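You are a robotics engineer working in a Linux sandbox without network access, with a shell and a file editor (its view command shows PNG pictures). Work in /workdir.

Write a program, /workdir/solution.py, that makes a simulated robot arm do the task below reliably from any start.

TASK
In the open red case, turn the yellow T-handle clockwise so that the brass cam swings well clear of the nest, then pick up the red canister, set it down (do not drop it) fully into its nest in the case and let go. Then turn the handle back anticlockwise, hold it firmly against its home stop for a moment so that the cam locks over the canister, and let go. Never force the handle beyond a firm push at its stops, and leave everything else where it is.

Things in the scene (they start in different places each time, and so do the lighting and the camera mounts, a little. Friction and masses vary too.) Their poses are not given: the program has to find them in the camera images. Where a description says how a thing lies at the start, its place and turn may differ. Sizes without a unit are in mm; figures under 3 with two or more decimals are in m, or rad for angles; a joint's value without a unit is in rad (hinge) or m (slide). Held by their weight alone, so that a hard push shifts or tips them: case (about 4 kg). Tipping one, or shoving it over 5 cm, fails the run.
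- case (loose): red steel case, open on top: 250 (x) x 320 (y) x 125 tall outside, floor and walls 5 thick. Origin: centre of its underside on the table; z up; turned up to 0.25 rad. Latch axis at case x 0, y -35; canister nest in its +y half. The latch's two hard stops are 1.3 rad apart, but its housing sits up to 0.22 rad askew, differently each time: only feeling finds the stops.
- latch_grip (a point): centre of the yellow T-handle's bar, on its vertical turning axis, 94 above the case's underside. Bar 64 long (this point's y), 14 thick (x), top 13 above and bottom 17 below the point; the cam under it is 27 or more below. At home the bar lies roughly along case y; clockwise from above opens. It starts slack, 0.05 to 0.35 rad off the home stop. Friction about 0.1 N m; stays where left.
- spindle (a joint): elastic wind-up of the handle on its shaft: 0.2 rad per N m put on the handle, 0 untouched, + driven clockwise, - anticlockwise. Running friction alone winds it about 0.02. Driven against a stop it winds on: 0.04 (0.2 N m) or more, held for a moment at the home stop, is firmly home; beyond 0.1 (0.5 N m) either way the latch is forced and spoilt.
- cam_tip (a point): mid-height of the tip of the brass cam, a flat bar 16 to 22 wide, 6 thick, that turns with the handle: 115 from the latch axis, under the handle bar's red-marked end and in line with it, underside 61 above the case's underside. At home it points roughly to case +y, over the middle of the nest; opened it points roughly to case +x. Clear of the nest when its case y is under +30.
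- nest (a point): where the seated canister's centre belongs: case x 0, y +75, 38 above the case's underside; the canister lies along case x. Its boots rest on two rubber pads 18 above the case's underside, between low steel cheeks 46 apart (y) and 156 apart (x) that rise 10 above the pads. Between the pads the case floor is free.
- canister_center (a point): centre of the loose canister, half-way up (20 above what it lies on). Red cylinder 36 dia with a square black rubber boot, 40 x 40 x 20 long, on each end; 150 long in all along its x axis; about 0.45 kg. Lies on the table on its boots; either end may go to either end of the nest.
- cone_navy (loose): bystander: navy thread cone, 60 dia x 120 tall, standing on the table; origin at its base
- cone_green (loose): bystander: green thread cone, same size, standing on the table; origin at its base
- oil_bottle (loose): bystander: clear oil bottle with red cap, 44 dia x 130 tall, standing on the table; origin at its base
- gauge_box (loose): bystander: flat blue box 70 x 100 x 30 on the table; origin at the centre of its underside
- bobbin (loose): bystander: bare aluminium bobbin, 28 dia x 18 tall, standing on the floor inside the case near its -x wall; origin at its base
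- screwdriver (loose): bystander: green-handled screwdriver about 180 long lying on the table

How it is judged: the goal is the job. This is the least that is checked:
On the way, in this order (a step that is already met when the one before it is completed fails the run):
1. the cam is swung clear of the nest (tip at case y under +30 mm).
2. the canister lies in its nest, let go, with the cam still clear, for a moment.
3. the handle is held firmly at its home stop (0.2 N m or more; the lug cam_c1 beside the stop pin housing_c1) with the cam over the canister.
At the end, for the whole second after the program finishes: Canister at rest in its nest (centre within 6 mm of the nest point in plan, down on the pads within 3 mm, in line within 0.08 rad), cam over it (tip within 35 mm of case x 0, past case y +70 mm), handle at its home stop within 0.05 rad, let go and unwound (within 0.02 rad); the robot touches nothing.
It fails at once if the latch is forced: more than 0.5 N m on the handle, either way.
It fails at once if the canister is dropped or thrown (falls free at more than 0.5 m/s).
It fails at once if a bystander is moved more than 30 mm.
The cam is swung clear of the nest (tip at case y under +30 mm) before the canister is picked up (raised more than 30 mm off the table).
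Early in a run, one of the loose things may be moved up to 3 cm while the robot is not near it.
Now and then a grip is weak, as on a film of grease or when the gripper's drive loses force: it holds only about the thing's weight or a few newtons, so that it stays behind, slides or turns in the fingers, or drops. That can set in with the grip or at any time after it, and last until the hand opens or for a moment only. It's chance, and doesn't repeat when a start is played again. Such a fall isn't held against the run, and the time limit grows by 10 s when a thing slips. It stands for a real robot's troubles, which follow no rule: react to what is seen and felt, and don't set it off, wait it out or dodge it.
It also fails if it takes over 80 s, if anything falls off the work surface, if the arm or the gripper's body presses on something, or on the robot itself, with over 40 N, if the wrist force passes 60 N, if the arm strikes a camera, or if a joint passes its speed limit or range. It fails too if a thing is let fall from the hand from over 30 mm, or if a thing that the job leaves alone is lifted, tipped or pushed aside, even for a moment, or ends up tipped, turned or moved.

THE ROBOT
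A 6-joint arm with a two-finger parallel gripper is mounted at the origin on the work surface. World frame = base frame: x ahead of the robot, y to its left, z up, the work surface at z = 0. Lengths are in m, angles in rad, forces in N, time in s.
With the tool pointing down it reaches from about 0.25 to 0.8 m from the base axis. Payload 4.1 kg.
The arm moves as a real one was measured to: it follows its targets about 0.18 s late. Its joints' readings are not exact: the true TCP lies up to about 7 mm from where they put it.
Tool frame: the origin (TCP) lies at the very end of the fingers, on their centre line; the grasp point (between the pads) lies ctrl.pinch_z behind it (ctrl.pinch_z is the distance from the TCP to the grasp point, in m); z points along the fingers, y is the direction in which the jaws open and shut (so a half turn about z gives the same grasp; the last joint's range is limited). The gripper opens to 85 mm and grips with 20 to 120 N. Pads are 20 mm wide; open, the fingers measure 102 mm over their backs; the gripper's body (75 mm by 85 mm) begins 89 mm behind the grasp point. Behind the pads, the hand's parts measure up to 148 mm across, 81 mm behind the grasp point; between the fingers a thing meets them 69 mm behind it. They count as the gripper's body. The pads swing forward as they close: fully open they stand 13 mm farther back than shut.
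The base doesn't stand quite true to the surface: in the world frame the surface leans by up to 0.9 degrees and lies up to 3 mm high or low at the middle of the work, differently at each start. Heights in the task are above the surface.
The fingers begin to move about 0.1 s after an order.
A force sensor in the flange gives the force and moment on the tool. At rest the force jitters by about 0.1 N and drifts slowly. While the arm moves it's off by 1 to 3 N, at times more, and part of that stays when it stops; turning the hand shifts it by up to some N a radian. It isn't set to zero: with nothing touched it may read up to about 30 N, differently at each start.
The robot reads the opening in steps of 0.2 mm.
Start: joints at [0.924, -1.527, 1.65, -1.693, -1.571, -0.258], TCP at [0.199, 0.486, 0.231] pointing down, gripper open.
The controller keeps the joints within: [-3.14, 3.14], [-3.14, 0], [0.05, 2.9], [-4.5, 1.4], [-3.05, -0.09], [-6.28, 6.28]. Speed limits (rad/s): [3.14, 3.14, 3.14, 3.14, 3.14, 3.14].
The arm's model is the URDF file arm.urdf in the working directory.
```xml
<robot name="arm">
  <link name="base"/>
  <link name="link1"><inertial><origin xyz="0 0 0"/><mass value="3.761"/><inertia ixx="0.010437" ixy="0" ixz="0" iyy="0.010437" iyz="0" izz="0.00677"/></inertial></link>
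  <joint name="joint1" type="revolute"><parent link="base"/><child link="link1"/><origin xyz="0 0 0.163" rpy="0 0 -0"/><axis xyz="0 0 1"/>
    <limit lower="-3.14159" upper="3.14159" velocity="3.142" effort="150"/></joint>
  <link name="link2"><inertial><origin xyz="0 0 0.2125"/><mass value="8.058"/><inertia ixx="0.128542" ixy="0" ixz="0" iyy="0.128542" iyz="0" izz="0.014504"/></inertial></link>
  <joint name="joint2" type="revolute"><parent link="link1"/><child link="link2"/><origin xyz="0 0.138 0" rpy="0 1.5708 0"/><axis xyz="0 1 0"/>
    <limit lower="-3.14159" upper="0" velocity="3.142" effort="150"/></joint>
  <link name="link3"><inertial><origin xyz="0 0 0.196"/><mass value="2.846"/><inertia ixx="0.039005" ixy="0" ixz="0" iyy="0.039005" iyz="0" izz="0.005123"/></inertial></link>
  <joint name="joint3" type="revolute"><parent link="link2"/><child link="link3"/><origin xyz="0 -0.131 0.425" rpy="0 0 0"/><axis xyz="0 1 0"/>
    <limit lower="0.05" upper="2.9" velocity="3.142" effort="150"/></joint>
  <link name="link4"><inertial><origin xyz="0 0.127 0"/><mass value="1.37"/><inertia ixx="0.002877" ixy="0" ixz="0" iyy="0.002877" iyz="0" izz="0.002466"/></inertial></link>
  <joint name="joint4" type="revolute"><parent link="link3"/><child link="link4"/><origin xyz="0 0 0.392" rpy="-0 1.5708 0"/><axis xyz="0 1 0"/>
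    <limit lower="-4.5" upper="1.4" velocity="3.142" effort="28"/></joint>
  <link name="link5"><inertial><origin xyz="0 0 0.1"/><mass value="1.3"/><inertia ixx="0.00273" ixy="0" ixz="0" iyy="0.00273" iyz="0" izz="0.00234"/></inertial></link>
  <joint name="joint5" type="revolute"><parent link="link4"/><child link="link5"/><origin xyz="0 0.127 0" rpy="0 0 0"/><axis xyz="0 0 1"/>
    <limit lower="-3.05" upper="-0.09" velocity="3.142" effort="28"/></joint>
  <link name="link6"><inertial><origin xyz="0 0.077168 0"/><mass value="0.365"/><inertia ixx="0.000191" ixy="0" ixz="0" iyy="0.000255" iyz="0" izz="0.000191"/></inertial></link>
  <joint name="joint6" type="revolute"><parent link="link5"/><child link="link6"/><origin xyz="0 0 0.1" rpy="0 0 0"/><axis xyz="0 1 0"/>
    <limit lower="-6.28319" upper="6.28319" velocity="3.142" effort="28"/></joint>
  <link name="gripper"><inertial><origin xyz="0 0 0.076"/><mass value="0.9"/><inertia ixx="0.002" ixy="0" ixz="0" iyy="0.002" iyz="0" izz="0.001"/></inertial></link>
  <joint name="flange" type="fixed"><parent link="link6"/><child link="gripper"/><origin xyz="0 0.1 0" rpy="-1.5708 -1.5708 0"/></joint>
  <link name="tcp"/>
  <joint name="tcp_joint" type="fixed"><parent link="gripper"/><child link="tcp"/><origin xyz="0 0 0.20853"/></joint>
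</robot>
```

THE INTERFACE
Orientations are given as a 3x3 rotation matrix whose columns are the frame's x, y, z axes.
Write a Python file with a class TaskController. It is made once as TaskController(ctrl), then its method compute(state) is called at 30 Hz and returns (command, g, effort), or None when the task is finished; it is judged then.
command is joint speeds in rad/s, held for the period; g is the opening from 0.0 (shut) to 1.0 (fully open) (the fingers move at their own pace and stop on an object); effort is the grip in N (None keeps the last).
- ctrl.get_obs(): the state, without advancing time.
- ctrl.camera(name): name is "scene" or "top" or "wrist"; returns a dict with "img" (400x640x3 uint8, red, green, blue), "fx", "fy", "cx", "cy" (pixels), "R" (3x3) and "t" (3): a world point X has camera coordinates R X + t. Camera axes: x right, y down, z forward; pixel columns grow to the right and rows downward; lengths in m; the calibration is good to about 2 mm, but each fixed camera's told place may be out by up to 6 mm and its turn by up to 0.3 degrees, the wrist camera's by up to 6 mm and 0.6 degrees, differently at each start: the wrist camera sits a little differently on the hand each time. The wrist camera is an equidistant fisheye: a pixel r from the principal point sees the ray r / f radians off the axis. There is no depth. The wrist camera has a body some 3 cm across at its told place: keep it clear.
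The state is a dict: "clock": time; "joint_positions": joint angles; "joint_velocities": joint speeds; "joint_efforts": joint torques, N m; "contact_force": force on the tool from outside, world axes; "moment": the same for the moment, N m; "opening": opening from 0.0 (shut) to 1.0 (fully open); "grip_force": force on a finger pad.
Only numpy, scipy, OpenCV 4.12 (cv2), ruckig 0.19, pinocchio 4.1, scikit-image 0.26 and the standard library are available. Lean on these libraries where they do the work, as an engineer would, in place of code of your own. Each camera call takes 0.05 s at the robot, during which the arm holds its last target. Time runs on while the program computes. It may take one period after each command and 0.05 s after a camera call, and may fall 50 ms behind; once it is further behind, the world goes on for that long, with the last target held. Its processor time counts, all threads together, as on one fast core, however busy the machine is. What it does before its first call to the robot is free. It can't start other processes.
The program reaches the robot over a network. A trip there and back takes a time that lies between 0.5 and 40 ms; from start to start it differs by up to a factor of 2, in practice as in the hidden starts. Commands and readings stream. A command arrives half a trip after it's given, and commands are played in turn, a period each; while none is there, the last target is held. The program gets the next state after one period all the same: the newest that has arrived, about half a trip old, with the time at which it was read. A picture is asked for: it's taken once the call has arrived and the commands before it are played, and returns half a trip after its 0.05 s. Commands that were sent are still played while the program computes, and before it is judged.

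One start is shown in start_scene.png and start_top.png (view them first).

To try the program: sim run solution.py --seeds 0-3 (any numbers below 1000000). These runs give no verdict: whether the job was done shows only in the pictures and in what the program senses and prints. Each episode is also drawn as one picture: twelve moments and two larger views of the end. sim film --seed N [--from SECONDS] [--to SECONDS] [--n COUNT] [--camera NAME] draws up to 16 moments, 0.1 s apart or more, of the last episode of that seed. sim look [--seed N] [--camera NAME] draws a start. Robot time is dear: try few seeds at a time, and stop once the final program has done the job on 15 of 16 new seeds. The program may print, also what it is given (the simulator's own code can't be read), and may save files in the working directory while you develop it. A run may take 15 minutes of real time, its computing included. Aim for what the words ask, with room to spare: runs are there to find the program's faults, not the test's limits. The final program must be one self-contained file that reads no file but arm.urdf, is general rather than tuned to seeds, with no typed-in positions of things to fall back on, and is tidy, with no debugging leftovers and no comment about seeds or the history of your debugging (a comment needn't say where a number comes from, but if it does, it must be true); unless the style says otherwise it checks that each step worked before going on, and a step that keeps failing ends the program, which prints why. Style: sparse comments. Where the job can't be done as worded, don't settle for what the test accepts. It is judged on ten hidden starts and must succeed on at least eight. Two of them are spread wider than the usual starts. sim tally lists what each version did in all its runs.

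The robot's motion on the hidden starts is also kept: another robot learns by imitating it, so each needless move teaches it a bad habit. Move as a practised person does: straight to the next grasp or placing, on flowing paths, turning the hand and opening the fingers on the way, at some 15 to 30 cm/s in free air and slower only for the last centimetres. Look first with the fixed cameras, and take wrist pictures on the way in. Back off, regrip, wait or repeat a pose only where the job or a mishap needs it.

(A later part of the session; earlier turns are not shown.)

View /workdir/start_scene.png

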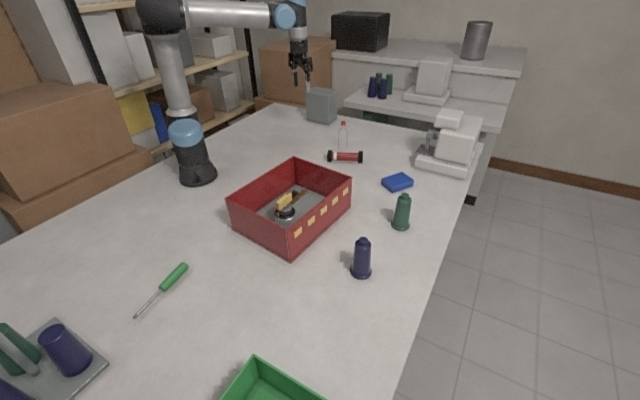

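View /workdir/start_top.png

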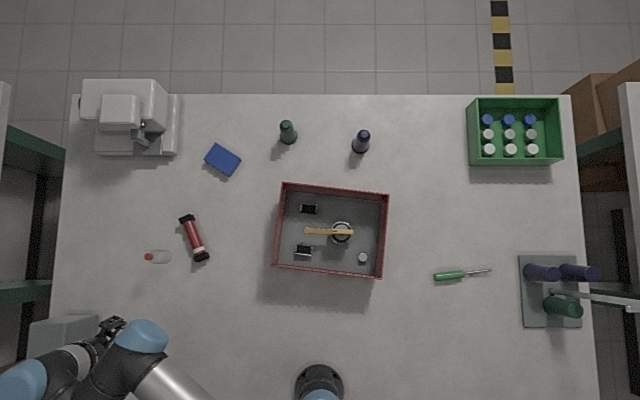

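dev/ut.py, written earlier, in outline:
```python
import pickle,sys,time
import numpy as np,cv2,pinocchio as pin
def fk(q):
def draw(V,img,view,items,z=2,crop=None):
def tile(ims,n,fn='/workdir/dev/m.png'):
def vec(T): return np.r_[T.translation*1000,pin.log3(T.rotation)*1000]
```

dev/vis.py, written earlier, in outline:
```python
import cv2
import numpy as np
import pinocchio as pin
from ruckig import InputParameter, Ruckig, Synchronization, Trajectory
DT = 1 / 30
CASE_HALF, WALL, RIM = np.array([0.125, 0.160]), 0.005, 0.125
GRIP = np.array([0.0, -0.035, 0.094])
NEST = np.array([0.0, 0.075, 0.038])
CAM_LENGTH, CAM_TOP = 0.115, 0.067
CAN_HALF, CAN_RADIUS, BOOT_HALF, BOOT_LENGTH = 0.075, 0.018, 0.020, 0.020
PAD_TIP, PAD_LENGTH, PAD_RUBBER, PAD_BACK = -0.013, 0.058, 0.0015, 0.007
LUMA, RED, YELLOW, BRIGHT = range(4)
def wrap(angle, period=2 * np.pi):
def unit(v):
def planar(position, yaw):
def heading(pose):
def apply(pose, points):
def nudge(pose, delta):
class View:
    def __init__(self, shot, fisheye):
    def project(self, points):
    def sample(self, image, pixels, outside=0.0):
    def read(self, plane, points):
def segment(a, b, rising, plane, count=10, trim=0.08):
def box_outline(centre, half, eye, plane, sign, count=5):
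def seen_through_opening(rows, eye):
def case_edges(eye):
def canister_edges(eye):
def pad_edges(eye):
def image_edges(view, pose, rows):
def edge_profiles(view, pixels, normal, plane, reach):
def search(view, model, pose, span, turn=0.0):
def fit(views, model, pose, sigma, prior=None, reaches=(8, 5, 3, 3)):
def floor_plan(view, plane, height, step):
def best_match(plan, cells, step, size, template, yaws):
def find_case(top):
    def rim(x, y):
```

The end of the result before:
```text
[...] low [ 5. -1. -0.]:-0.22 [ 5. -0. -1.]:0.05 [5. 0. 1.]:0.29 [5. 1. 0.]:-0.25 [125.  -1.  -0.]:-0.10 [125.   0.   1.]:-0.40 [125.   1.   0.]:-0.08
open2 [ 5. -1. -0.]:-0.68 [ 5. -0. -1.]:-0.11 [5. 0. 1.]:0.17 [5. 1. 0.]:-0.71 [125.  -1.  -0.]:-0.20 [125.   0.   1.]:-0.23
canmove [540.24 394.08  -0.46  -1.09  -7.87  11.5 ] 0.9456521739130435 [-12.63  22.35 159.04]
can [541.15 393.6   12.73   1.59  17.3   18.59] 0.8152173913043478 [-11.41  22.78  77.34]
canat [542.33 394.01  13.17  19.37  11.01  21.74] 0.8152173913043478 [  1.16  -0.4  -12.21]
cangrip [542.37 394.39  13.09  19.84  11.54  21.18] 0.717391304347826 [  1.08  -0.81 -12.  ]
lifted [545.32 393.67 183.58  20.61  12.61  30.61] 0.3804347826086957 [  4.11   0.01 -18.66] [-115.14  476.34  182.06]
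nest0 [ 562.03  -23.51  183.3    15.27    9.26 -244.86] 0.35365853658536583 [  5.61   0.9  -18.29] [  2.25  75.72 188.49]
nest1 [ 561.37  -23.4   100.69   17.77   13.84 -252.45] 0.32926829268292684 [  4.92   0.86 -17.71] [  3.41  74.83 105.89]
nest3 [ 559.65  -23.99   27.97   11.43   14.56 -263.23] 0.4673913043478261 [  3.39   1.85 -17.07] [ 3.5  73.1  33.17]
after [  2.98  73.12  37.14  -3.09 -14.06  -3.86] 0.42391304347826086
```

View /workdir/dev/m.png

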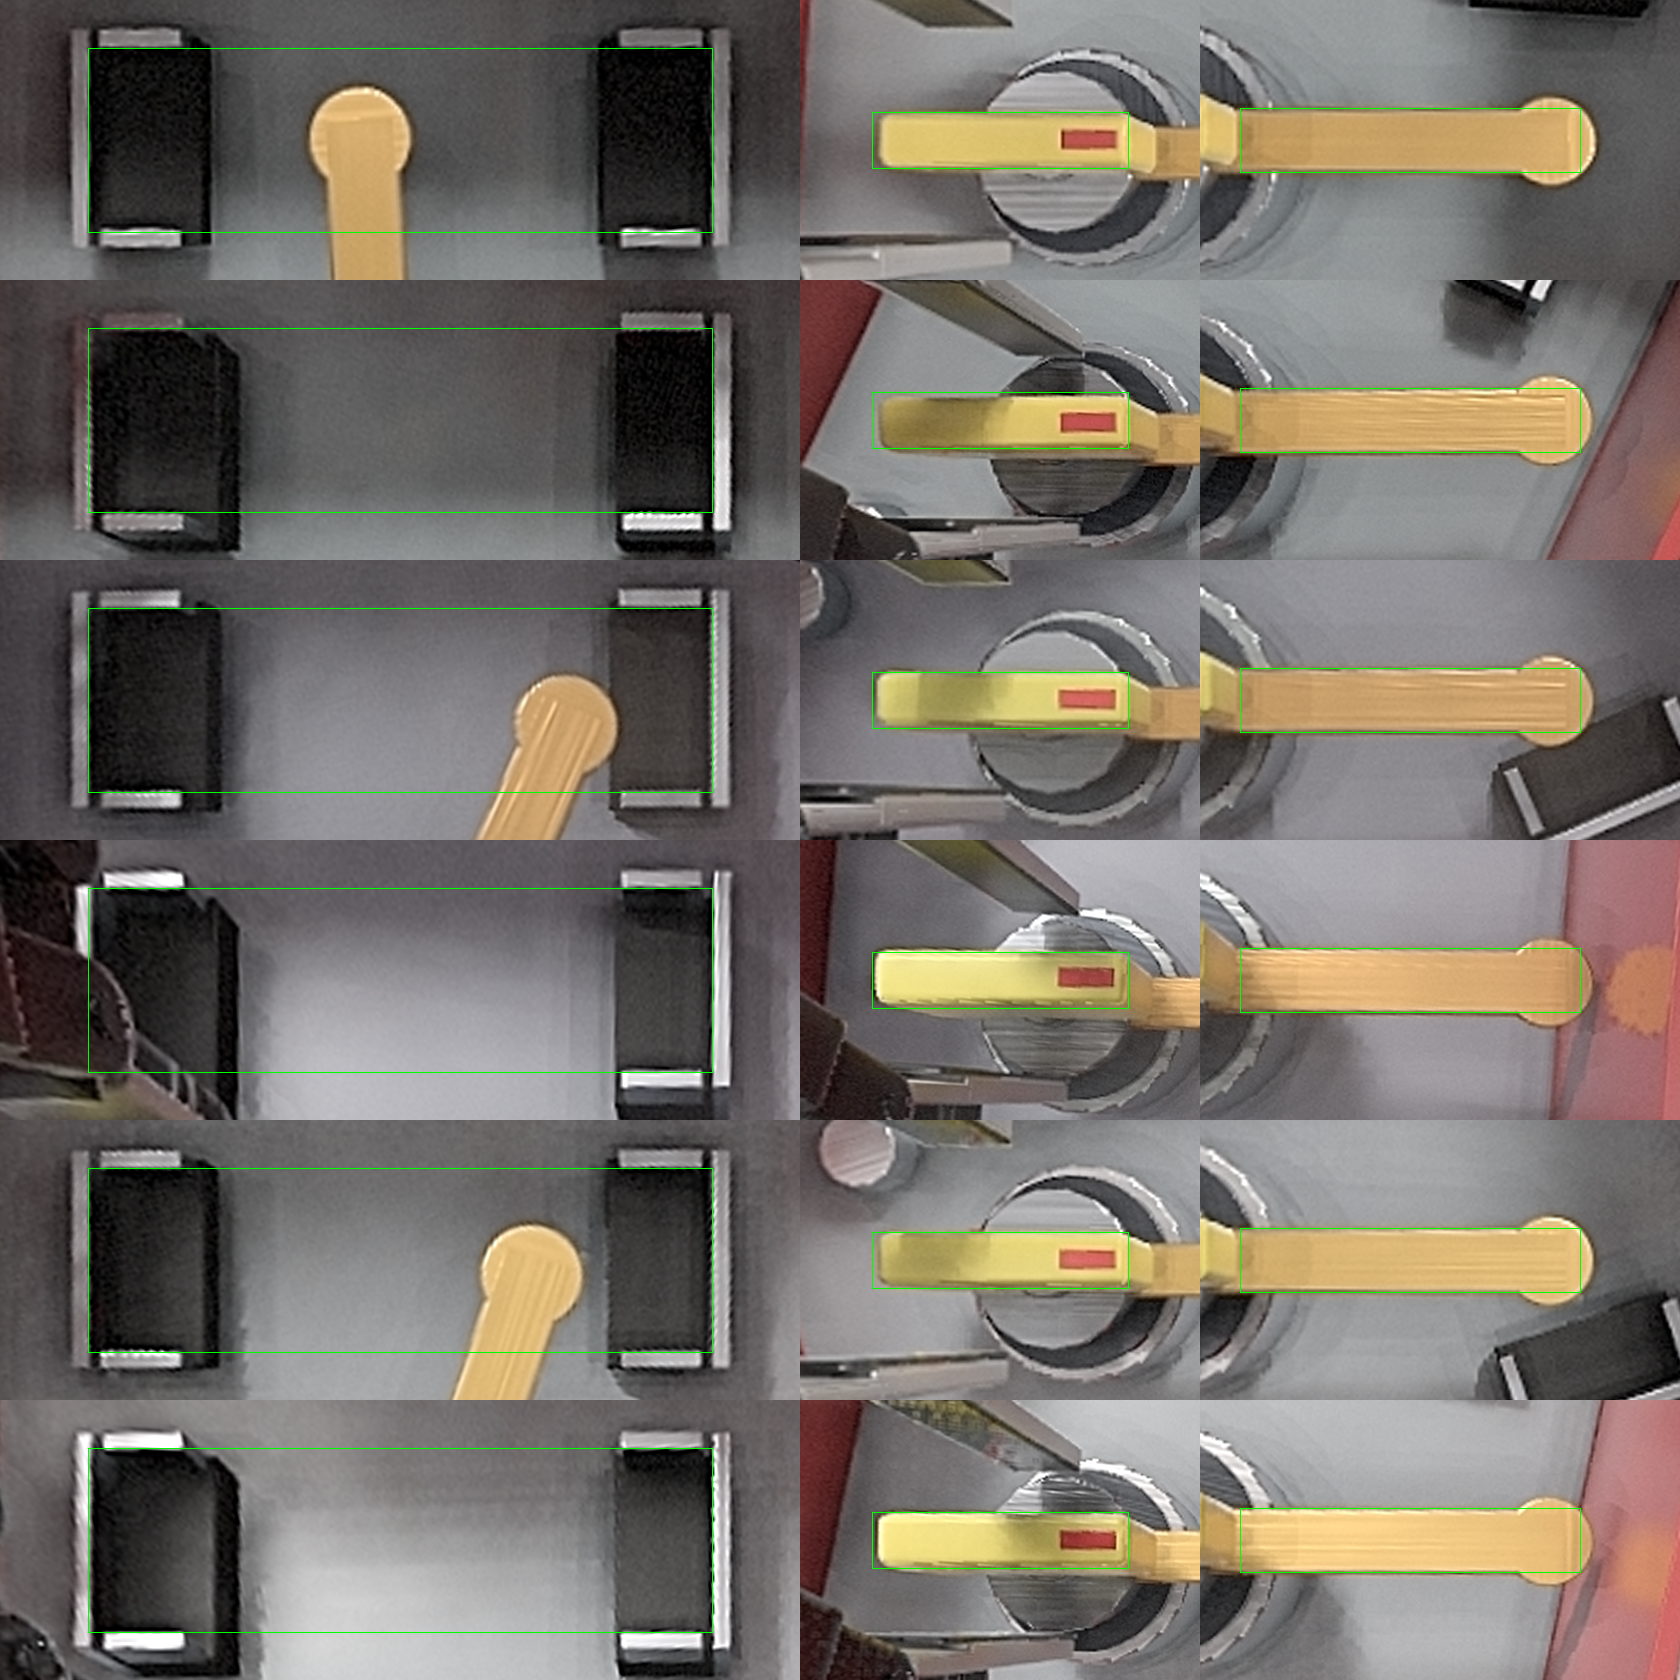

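```bash
cd /workdir; cat > dev/t6.py <<'E'
from ut import *
import vis as V
for k in (0,1,2):
    log,pics=pickle.load(open(f'dev/p{k}.pkl','rb'))
    tg=[l['tag'] for l in log];i=tg.index('cangrip');F0=log[i]['contact_force'];M0=log[i]['moment']
    for l in log[i+5:i+18]+log[i+34:i+46:2]:print(k,'%.1f %.1f'%(l['opening']*85,l['grip_force']),l['contact_force']-F0,l['moment']-M0,fk(l['joint_positions']).translation*1000)
    if k<2:
        i=tg.index('seat');F0=log[i-15]['contact_force'];M0=log[i-15]['moment']
        for l in log[i-5:i+12]:print('  seat',l['contact_force']-F0,l['moment']-M0,fk(l['joint_positions']).translation*1000)
ims=[]
for k,tags in((2,('start','nest0','canmove','hover')),(0,('start','can','hover2','cangrip'))):
    log,pics=pickle.load(open(f'dev/p{k}.pkl','rb'))
    w=V.View(pics[1][2],True);T=fk(pics[1][3]['joint_positions'])
    p=V.search(w,V.pad_edges,T,.009);p,_=V.fit([w],V.pad_edges,p,[.004]*3+[.006]*3,T,reaches=(4,3,2,2))
    P={tag:(sh,st) for n,tag,sh,st in pics if n=='wrist'}
    for tag in tags:
        g=P[tag][1]['opening']*.085
        tip=-.013*(g/.085)**2
        im=cv2.resize(np.ascontiguousarray(P[tag][0]['img'][220:300,170:390,::-1]),None,fx=4,fy=4,interpolation=cv2.INTER_CUBIC)
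        for s in(-1,1):
            u=w.project(V.apply(p,np.array([[.01,s*(g/2+.007),tip],[.01,s*g/2,tip],[-.01,s*g/2,tip],[-.01,s*g/2,tip-.03]])))
            cv2.polylines(im,[np.int32(((u-[170,220]+.5)*4-.5)*16)],False,(0,255,0),1,cv2.LINE_AA,4)
        ims.append(im)
tile(ims,2)
E
python dev/t6.py
```

View /workdir/dev/m.png

```text
0 56.6 0.0 [ 0.09 -0.09 -0.1 ] [-0.01 -0.01 -0.01] [480.52 326.56  -3.84]
0 51.6 0.0 [ 0.18 -0.11  0.01] [-0. -0. -0.] [480.51 326.56  -3.85]
0 46.7 0.0 [ 0.05  0.02 -0.06] [ 0.   -0.01 -0.  ] [480.51 326.57  -3.85]
0 41.9 13.7 [-10.25  -5.53  28.63] [-2.43  3.84 -0.07] [480.52 326.53  -3.82]
0 37.0 9.3 [-5.98 -4.78 20.96] [-1.77  2.23 -0.02] [480.61 326.36  -3.28]
0 32.7 63.2 [-17.68  -9.87  44.05] [-3.22  5.65 -0.03] [480.79 326.37  -2.75]
0 32.5 62.3 [-11.64  -8.05  26.22] [-2.61  3.75 -0.02] [480.79 326.39  -2.57]
0 32.5 62.8 [-11.73  -8.07  27.66] [-2.61  3.85 -0.02] [480.8  326.39  -2.57]
0 32.5 62.7 [-11.64  -7.9   27.28] [-2.59  3.83 -0.  ] [480.79 326.39  -2.57]
0 32.5 62.7 [-11.6   -7.89  27.23] [-2.59  3.82 -0.01] [480.79 326.39  -2.57]
0 32.5 62.7 [-11.62  -8.    27.23] [-2.59  3.82 -0.02] [480.79 326.39  -2.57]
0 32.5 62.7 [-11.56  -8.02  27.18] [-2.58  3.82 -0.01] [480.8  326.39  -2.57]
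0 32.5 62.7 [-11.54  -7.7   27.09] [-2.58  3.81 -0.01] [480.8  326.39  -2.57]
0 32.5 62.1 [-10.53  -7.7   25.15] [-2.46  3.53  0.  ] [480.78 326.38  -2.55]
0 32.5 60.1 [-5.19 -5.8  11.24] [-1.74  1.84  0.02] [480.66 326.32  -2.42]
0 32.2 60.1 [-0.46  0.07 -6.02] [ 0.06  0.07 -0.01] [480.29 326.33  -1.72]
0 32.2 60.1 [ 0.16 -0.11 -6.1 ] [ 0.01  0.02 -0.  ] [479.93 326.31   1.37]
0 32.2 60.1 [-0.52 -1.08 -5.93] [ 0.    0.01 -0.  ] [479.92 326.32   7.61]
0 32.2 60.1 [ 0.74  0.   -5.86] [ 0.01  0.01 -0.  ] [480.03 326.37  16.62]
  seat [ 0.5  -0.47 -0.52] [ 0.01  0.   -0.01] [551.65  58.02  15.3 ]
  seat [ 0.12 -0.62 -0.61] [0.   0.01 0.  ] [551.65  58.02  14.8 ]
  seat [ 0.21 -0.44 -0.1 ] [-0.   -0.01  0.  ] [551.65  58.02  14.29]
  seat [-0.12 -0.01  0.1 ] [ 0.01  0.   -0.  ] [551.65  58.03  13.8 ]
  seat [-0.87 -0.19  2.3 ] [0.05 0.21 0.01] [551.65  58.02  13.3 ]
  seat [-5.9  -1.2  11.52] [-0.28  1.63 -0.07] [551.72  57.97  12.99]
  seat [-6.51 -2.21 15.66] [-0.54  1.79 -0.  ] [551.79  57.83  12.7 ]
  seat [-5.04 -1.56 16.36] [-0.49  1.51 -0.  ] [552.02  57.75  12.48]
  seat [-4.51 -2.26 17.65] [-0.56  1.21 -0.01] [552.24  57.71  12.21]
  seat [-3.58 -2.22 17.73] [-0.6   0.97 -0.  ] [552.43  57.67  11.92]
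  seat [-2.74 -2.33 17.74] [-0.6   0.81  0.  ] [552.56  57.64  11.66]
  seat [-2.78 -2.18 18.06] [-0.61  0.74  0.01] [552.64  57.62  11.46]
  seat [-2.76 -2.42 18.26] [-0.6   0.75  0.01] [552.68  57.61  11.37]
  seat [-2.96 -2.29 18.23] [-0.6   0.82 -0.  ] [552.7   57.61  11.35]
  seat [-2.78 -2.08 17.35] [-0.6   0.71  0.  ] [552.7   57.61  11.36]
  seat [-2.33 -2.41 16.61] [-0.61  0.63  0.  ] [552.69  57.61  11.36]
  seat [-2.02 -2.14 16.36] [-0.61  0.56 -0.  ] [552.7   57.61  11.37]
1 56.6 0.0 [ 0.06 -0.17  0.05] [ 0.01 -0.    0.  ] [457.8  321.72   1.98]
1 51.6 0.0 [ 0.12 -0.01 -0.08] [-0.    0.    0.01] [457.8  321.72   1.98]
1 46.7 0.0 [ 0.12 -0.13 -0.11] [0. 0. 0.] [457.8  321.72   1.98]
1 41.7 0.0 [ 0.12 -0.11  0.09] [ 0.01 -0.    0.  ] [457.8  321.72   1.97]
1 36.7 2.7 [-0.44  2.87  2.51] [1.37 0.19 0.06] [457.79 321.73   1.97]
1 32.5 52.8 [-13.33  -4.01  29.01] [-1.02  4.06  0.57] [457.9  322.1    2.35]
1 32.0 58.6 [-4.93 -0.47 10.66] [0.11 1.56 0.42] [457.94 322.14   2.64]
1 32.0 58.6 [-4.72 -0.42 11.84] [0.09 1.52 0.42] [457.93 322.14   2.64]
1 32.0 58.6 [-4.76 -0.46 11.91] [0.09 1.51 0.41] [457.93 322.14   2.63]
1 32.0 58.6 [-5.04 -0.43 11.73] [0.09 1.52 0.41] [457.93 322.14   2.64]
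1 32.0 58.6 [-4.86 -0.1  11.79] [0.1  1.51 0.42] [457.94 322.14   2.64]
1 32.0 58.6 [-4.83 -0.49 11.81] [0.09 1.51 0.43] [457.94 322.14   2.64]
1 32.0 58.6 [-4.93 -0.32 11.93] [0.09 1.51 0.42] [457.93 322.14   2.64]
1 32.0 58.5 [-3.97  0.05  9.7 ] [0.22 1.23 0.43] [457.93 322.14   2.66]
1 32.0 59.2 [ 0.81  1.17 -1.68] [ 0.43 -0.08  0.08] [457.87 322.06   2.85]
1 32.0 59.3 [-0.01 -0.29 -3.74] [-0.05  0.14  0.01] [457.5  321.66   3.86]
1 32.0 59.3 [ 0.61 -0.63 -3.82] [-0.01  0.12 -0.  ] [457.32 321.54   7.28]
1 32.0 59.3 [ 1.08 -2.11 -4.63] [-0.02  0.13  0.  ] [457.33 321.54  13.6 ]
1 32.0 59.3 [-0.09 -0.81 -5.29] [-0.01  0.13  0.01] [457.44 321.57  22.63]
  seat [-1.35 -0.66  3.  ] [0.04 0.23 0.01] [615.65  98.2   27.9 ]
  seat [-1.51 -0.52  4.  ] [0.04 0.27 0.03] [615.67  98.2   27.45]
  seat [-1.49 -0.66  4.19] [0.06 0.32 0.03] [615.7   98.21  27.  ]
  seat [-2.18 -0.65  5.02] [0.06 0.37 0.03] [615.73  98.21  26.56]
  seat [-2.78 -0.63  5.94] [0.08 0.42 0.04] [615.76  98.21  26.12]
  seat [-2.92 -0.22  6.76] [0.08 0.47 0.05] [615.79  98.21  25.67]
  seat [-4.06 -0.65  7.33] [0.06 0.61 0.05] [615.8   98.2   25.22]
  seat [-3.84 -0.89  8.15] [0.06 0.71 0.06] [615.83  98.2   24.77]
  seat [-4.09 -0.99  8.57] [0.1  0.67 0.06] [615.83  98.21  24.32]
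  seat [-5.01 -1.08  8.69] [0.08 0.82 0.08] [615.84  98.21  23.89]
  seat [-5.18  0.54  9.51] [0.44 0.91 0.15] [615.84  98.29  23.54]
  seat [-5.34 -0.41  9.56] [0.34 0.88 0.16] [615.81  98.32  23.27]
  seat [-5.16 -0.54  9.77] [0.33 0.86 0.15] [615.81  98.32  23.15]
  seat [-5.22 -0.44  9.52] [0.32 0.86 0.15] [615.83  98.32  23.13]
  seat [-5.35 -0.55  9.73] [0.32 0.85 0.15] [615.84  98.33  23.15]
  seat [-5.06 -0.35  9.43] [0.32 0.85 0.14] [615.85  98.33  23.18]
  seat [-5.09 -0.52  9.37] [0.31 0.85 0.14] [615.86  98.33  23.21]
2 56.6 0.0 [ 0.3 -0.3 -0.1] [-0.01 -0.    0.  ] [541.18 393.6    0.92]
2 51.6 0.0 [ 0.23 -0.23 -0.2 ] [ 0.01 -0.01 -0.  ] [541.17 393.6    0.91]
2 46.7 0.0 [ 0.07 -0.23 -0.05] [ 0.01 -0.01  0.  ] [541.17 393.6    0.91]
2 41.7 0.0 [ 0.16 -0.38  0.05] [ 0.   -0.01 -0.  ] [541.17 393.6    0.91]
2 36.7 0.0 [ 0.29 -0.25 -0.27] [-0.  0.  0.] [541.17 393.59   0.9 ]
2 32.5 55.4 [-10.26  -6.54  19.57] [-2.04  2.94 -0.03] [541.28 393.41   1.2 ]
2 32.2 60.4 [-2.82 -2.8   5.75] [-0.91  0.88 -0.02] [541.36 393.53   1.45]
2 32.2 60.6 [-2.71 -2.83  7.83] [-0.88  0.89 -0.01] [541.35 393.52   1.44]
2 32.2 60.6 [-2.75 -2.87  7.54] [-0.88  0.87 -0.02] [541.35 393.52   1.43]
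2 32.2 60.6 [-2.73 -2.8   7.47] [-0.88  0.87 -0.01] [541.35 393.52   1.44]
2 32.2 60.5 [ 0.02 -2.13  4.79] [-0.46  0.06  0.02] [541.37 393.55   1.42]
2 32.2 60.6 [-1.24 -2.32  5.67] [-0.59  0.45  0.  ] [541.4  393.55   1.37]
2 33.9 35.0 [ 0.52  1.16 -2.54] [ 0.15 -0.09 -0.  ] [541.38 393.56   1.33]
2 34.8 16.7 [ 0.85 -0.68  0.68] [-0.11 -0.16  0.  ] [541.3  393.57   1.11]
2 34.8 16.5 [ 1.14 -0.18 -1.37] [ 0.05 -0.11  0.01] [541.16 393.53   1.33]
2 34.8 16.1 [ 0.66 -0.15 -2.4 ] [ 0.13 -0.01 -0.  ] [540.98 393.51   2.73]
2 34.6 14.9 [-0.59  0.19 -2.15] [ 0.14 -0.01 -0.  ] [540.89 393.5    6.3 ]
2 34.6 13.2 [-0.06 -0.52 -1.39] [ 0.1   0.01 -0.  ] [540.9  393.51  12.65]
2 34.6 8.3 [-0.73 -1.26 -0.55] [-0.05  0.    0.02] [541.01 393.52  21.72]
```

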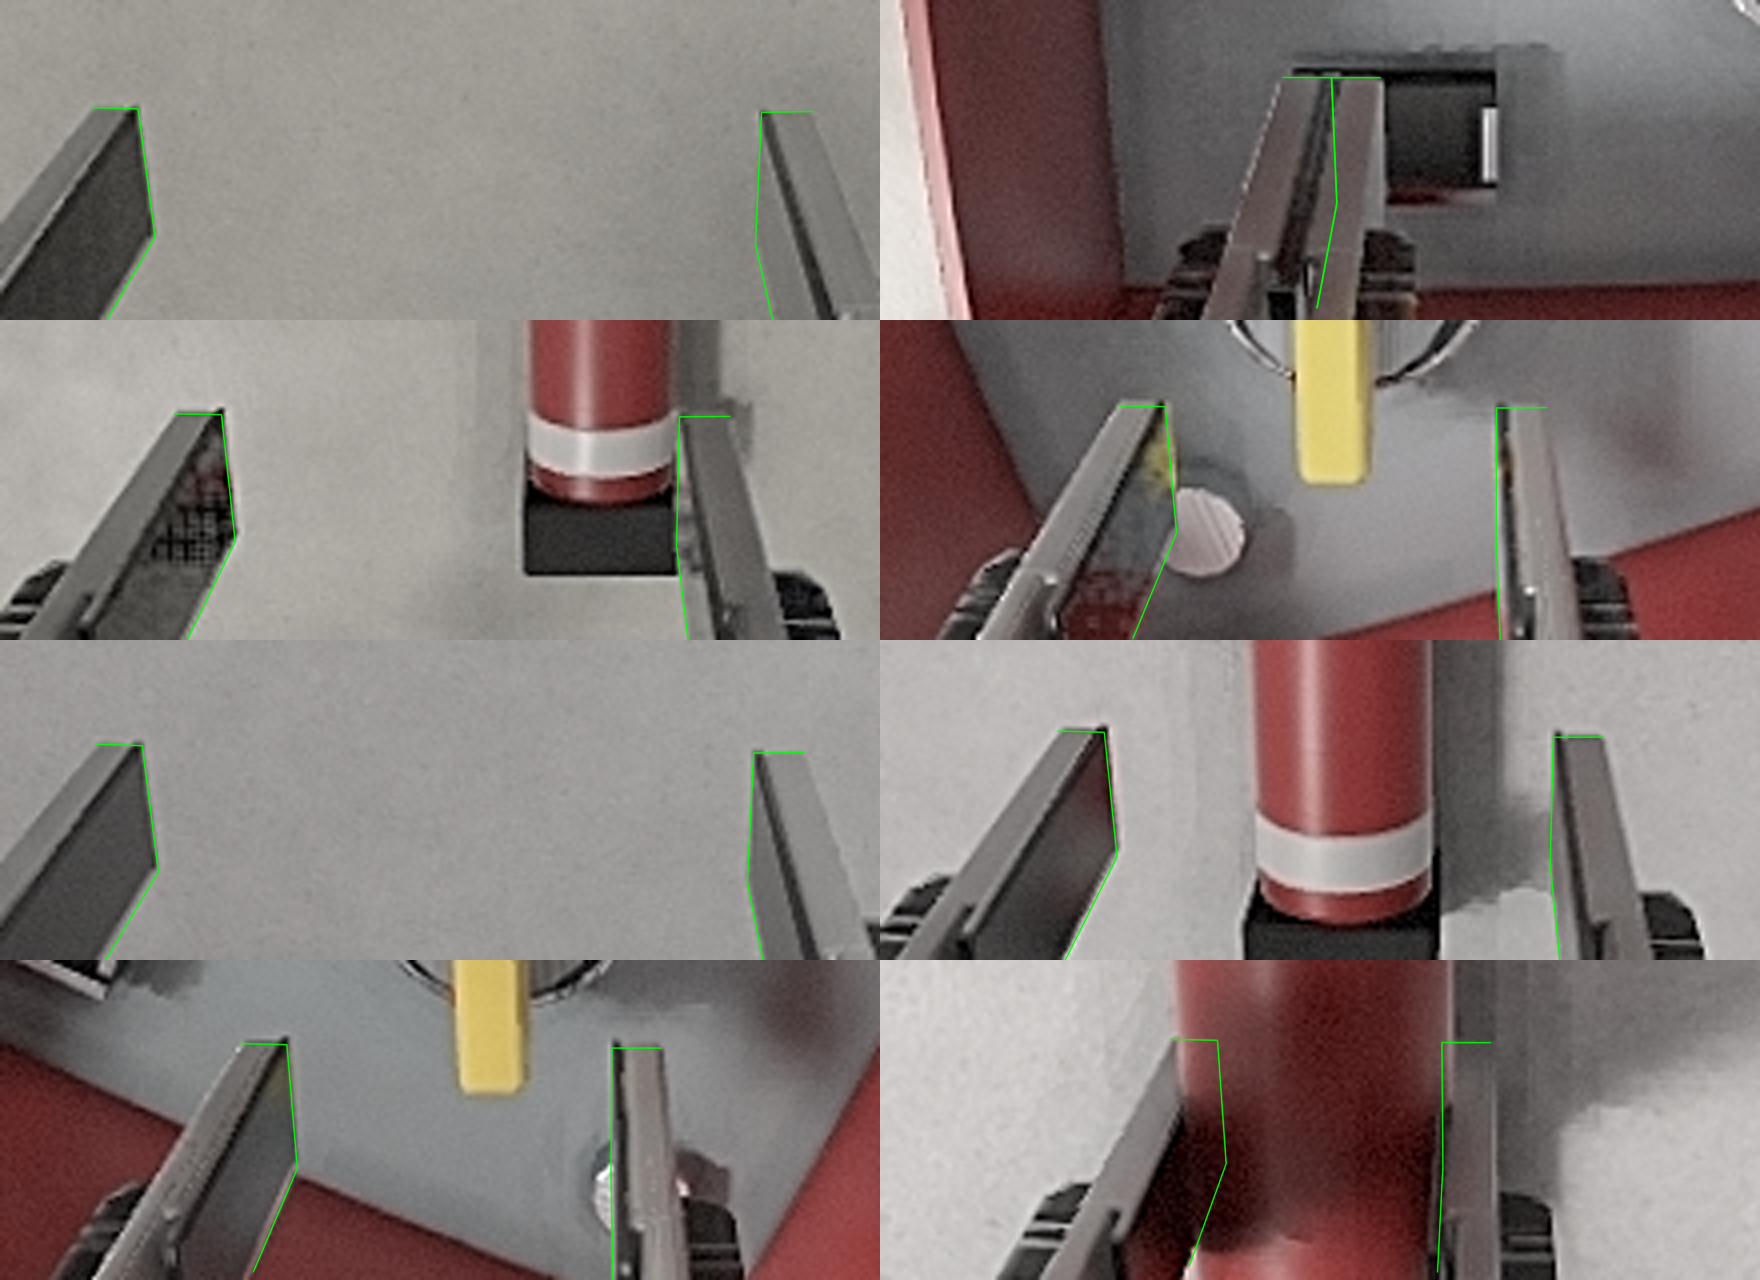

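```bash
cd /workdir; cat > dev/t7.py <<'E'
from ut import *
import vis as V
ims=[]
for k in (0,1,2):
    log,pics=pickle.load(open(f'dev/p{k}.pkl','rb'))
    w=V.View(pics[1][2],True);T=fk(pics[1][3]['joint_positions'])
    p=V.search(w,V.pad_edges,T,.009);p,_=V.fit([w],V.pad_edges,p,[.004]*3+[.006]*3,T,reaches=(4,3,2,2))
    mount=p.inverse()*w.pose;nom=T.inverse()*w.pose
    P={tag:(sh,st) for n,tag,sh,st in pics if n=='wrist'}
    def view(tag):
        v=V.View(P[tag][0],True);v.pose=v.pose*nom.inverse()*mount;return v
    T=lambda tag:fk(P[tag][1]['joint_positions'])
    can=T('canat')*pin.SE3(np.diag([1.,-1,-1]),np.array([0.025*(k==1),0,-.012]))
    S=[.02,.02,.01,.015,.015,.1]
    boots=lambda e:(r:=V.canister_edges(e))[r[:,9]==V.BRIGHT]
    for tag in('canmove','can','canat'):
        v=view(tag);c,s=V.fit([v],V.canister_edges,can,S,reaches=(16,8,5,3,3));b,s=V.fit([v],boots,c,S);print(tag,vec(c),vec(b))
        if tag!='canmove':
            u=v.project(c.translation[None])[0].astype(int)
            ims.append(draw(V,P[tag][0]['img'],v,[(V.canister_edges,b)],4,(u[0]-60,60,u[0]+60,380)))
    c,s=V.fit([view(t) for t in('canmove','can','canat')],V.canister_edges,c,S);print('all',vec(c))
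tile(ims[:4],4)
E
python dev/t7.py
```

View /workdir/dev/m.png

```text
canmove [ 479.85  326.36    8.83    6.7    11.51 -777.53] [ 479.92  326.12   10.34   11.41   13.4  -777.89]
can [ 480.5   326.59    8.02   -0.85   14.2  -778.4 ] [ 480.4   326.09   11.71    9.98   16.93 -778.63]
canat [ 481.27  326.54   10.35  -12.68   14.29 -783.27] [ 481.05  326.24   10.62  -11.26   16.22 -779.68]
all [ 480.82  326.3    10.78   -4.21   18.14 -778.02]
canmove [482.5  325.65   3.78  -3.37  -0.65 140.6 ] [482.31 325.57  11.09  -3.87   1.84 141.29]
can [482.65 325.34  10.97 -11.16  12.83 143.32] [482.68 325.28  11.27 -16.93  15.32 143.8 ]
canat [483.13 326.29  11.06   9.41  30.6  140.63] [483.2  326.22  11.28  13.15  35.21 140.97]
all [482.63 326.07  10.83  14.23  30.77 141.7 ]
canmove [540.24 394.08  -0.46  -1.09  -7.87  11.5 ] [540.3  394.09   0.45   0.4  -12.31   8.79]
can [541.15 393.6   12.73   1.59  17.3   18.59] [541.34 393.71  13.97   6.4   19.05  17.88]
canat [542.33 394.01  13.17  19.37  11.01  21.74] [542.36 393.85  13.26  27.47  11.53  24.78]
all [541.64 394.08  12.99  24.73  12.81  18.94]
```

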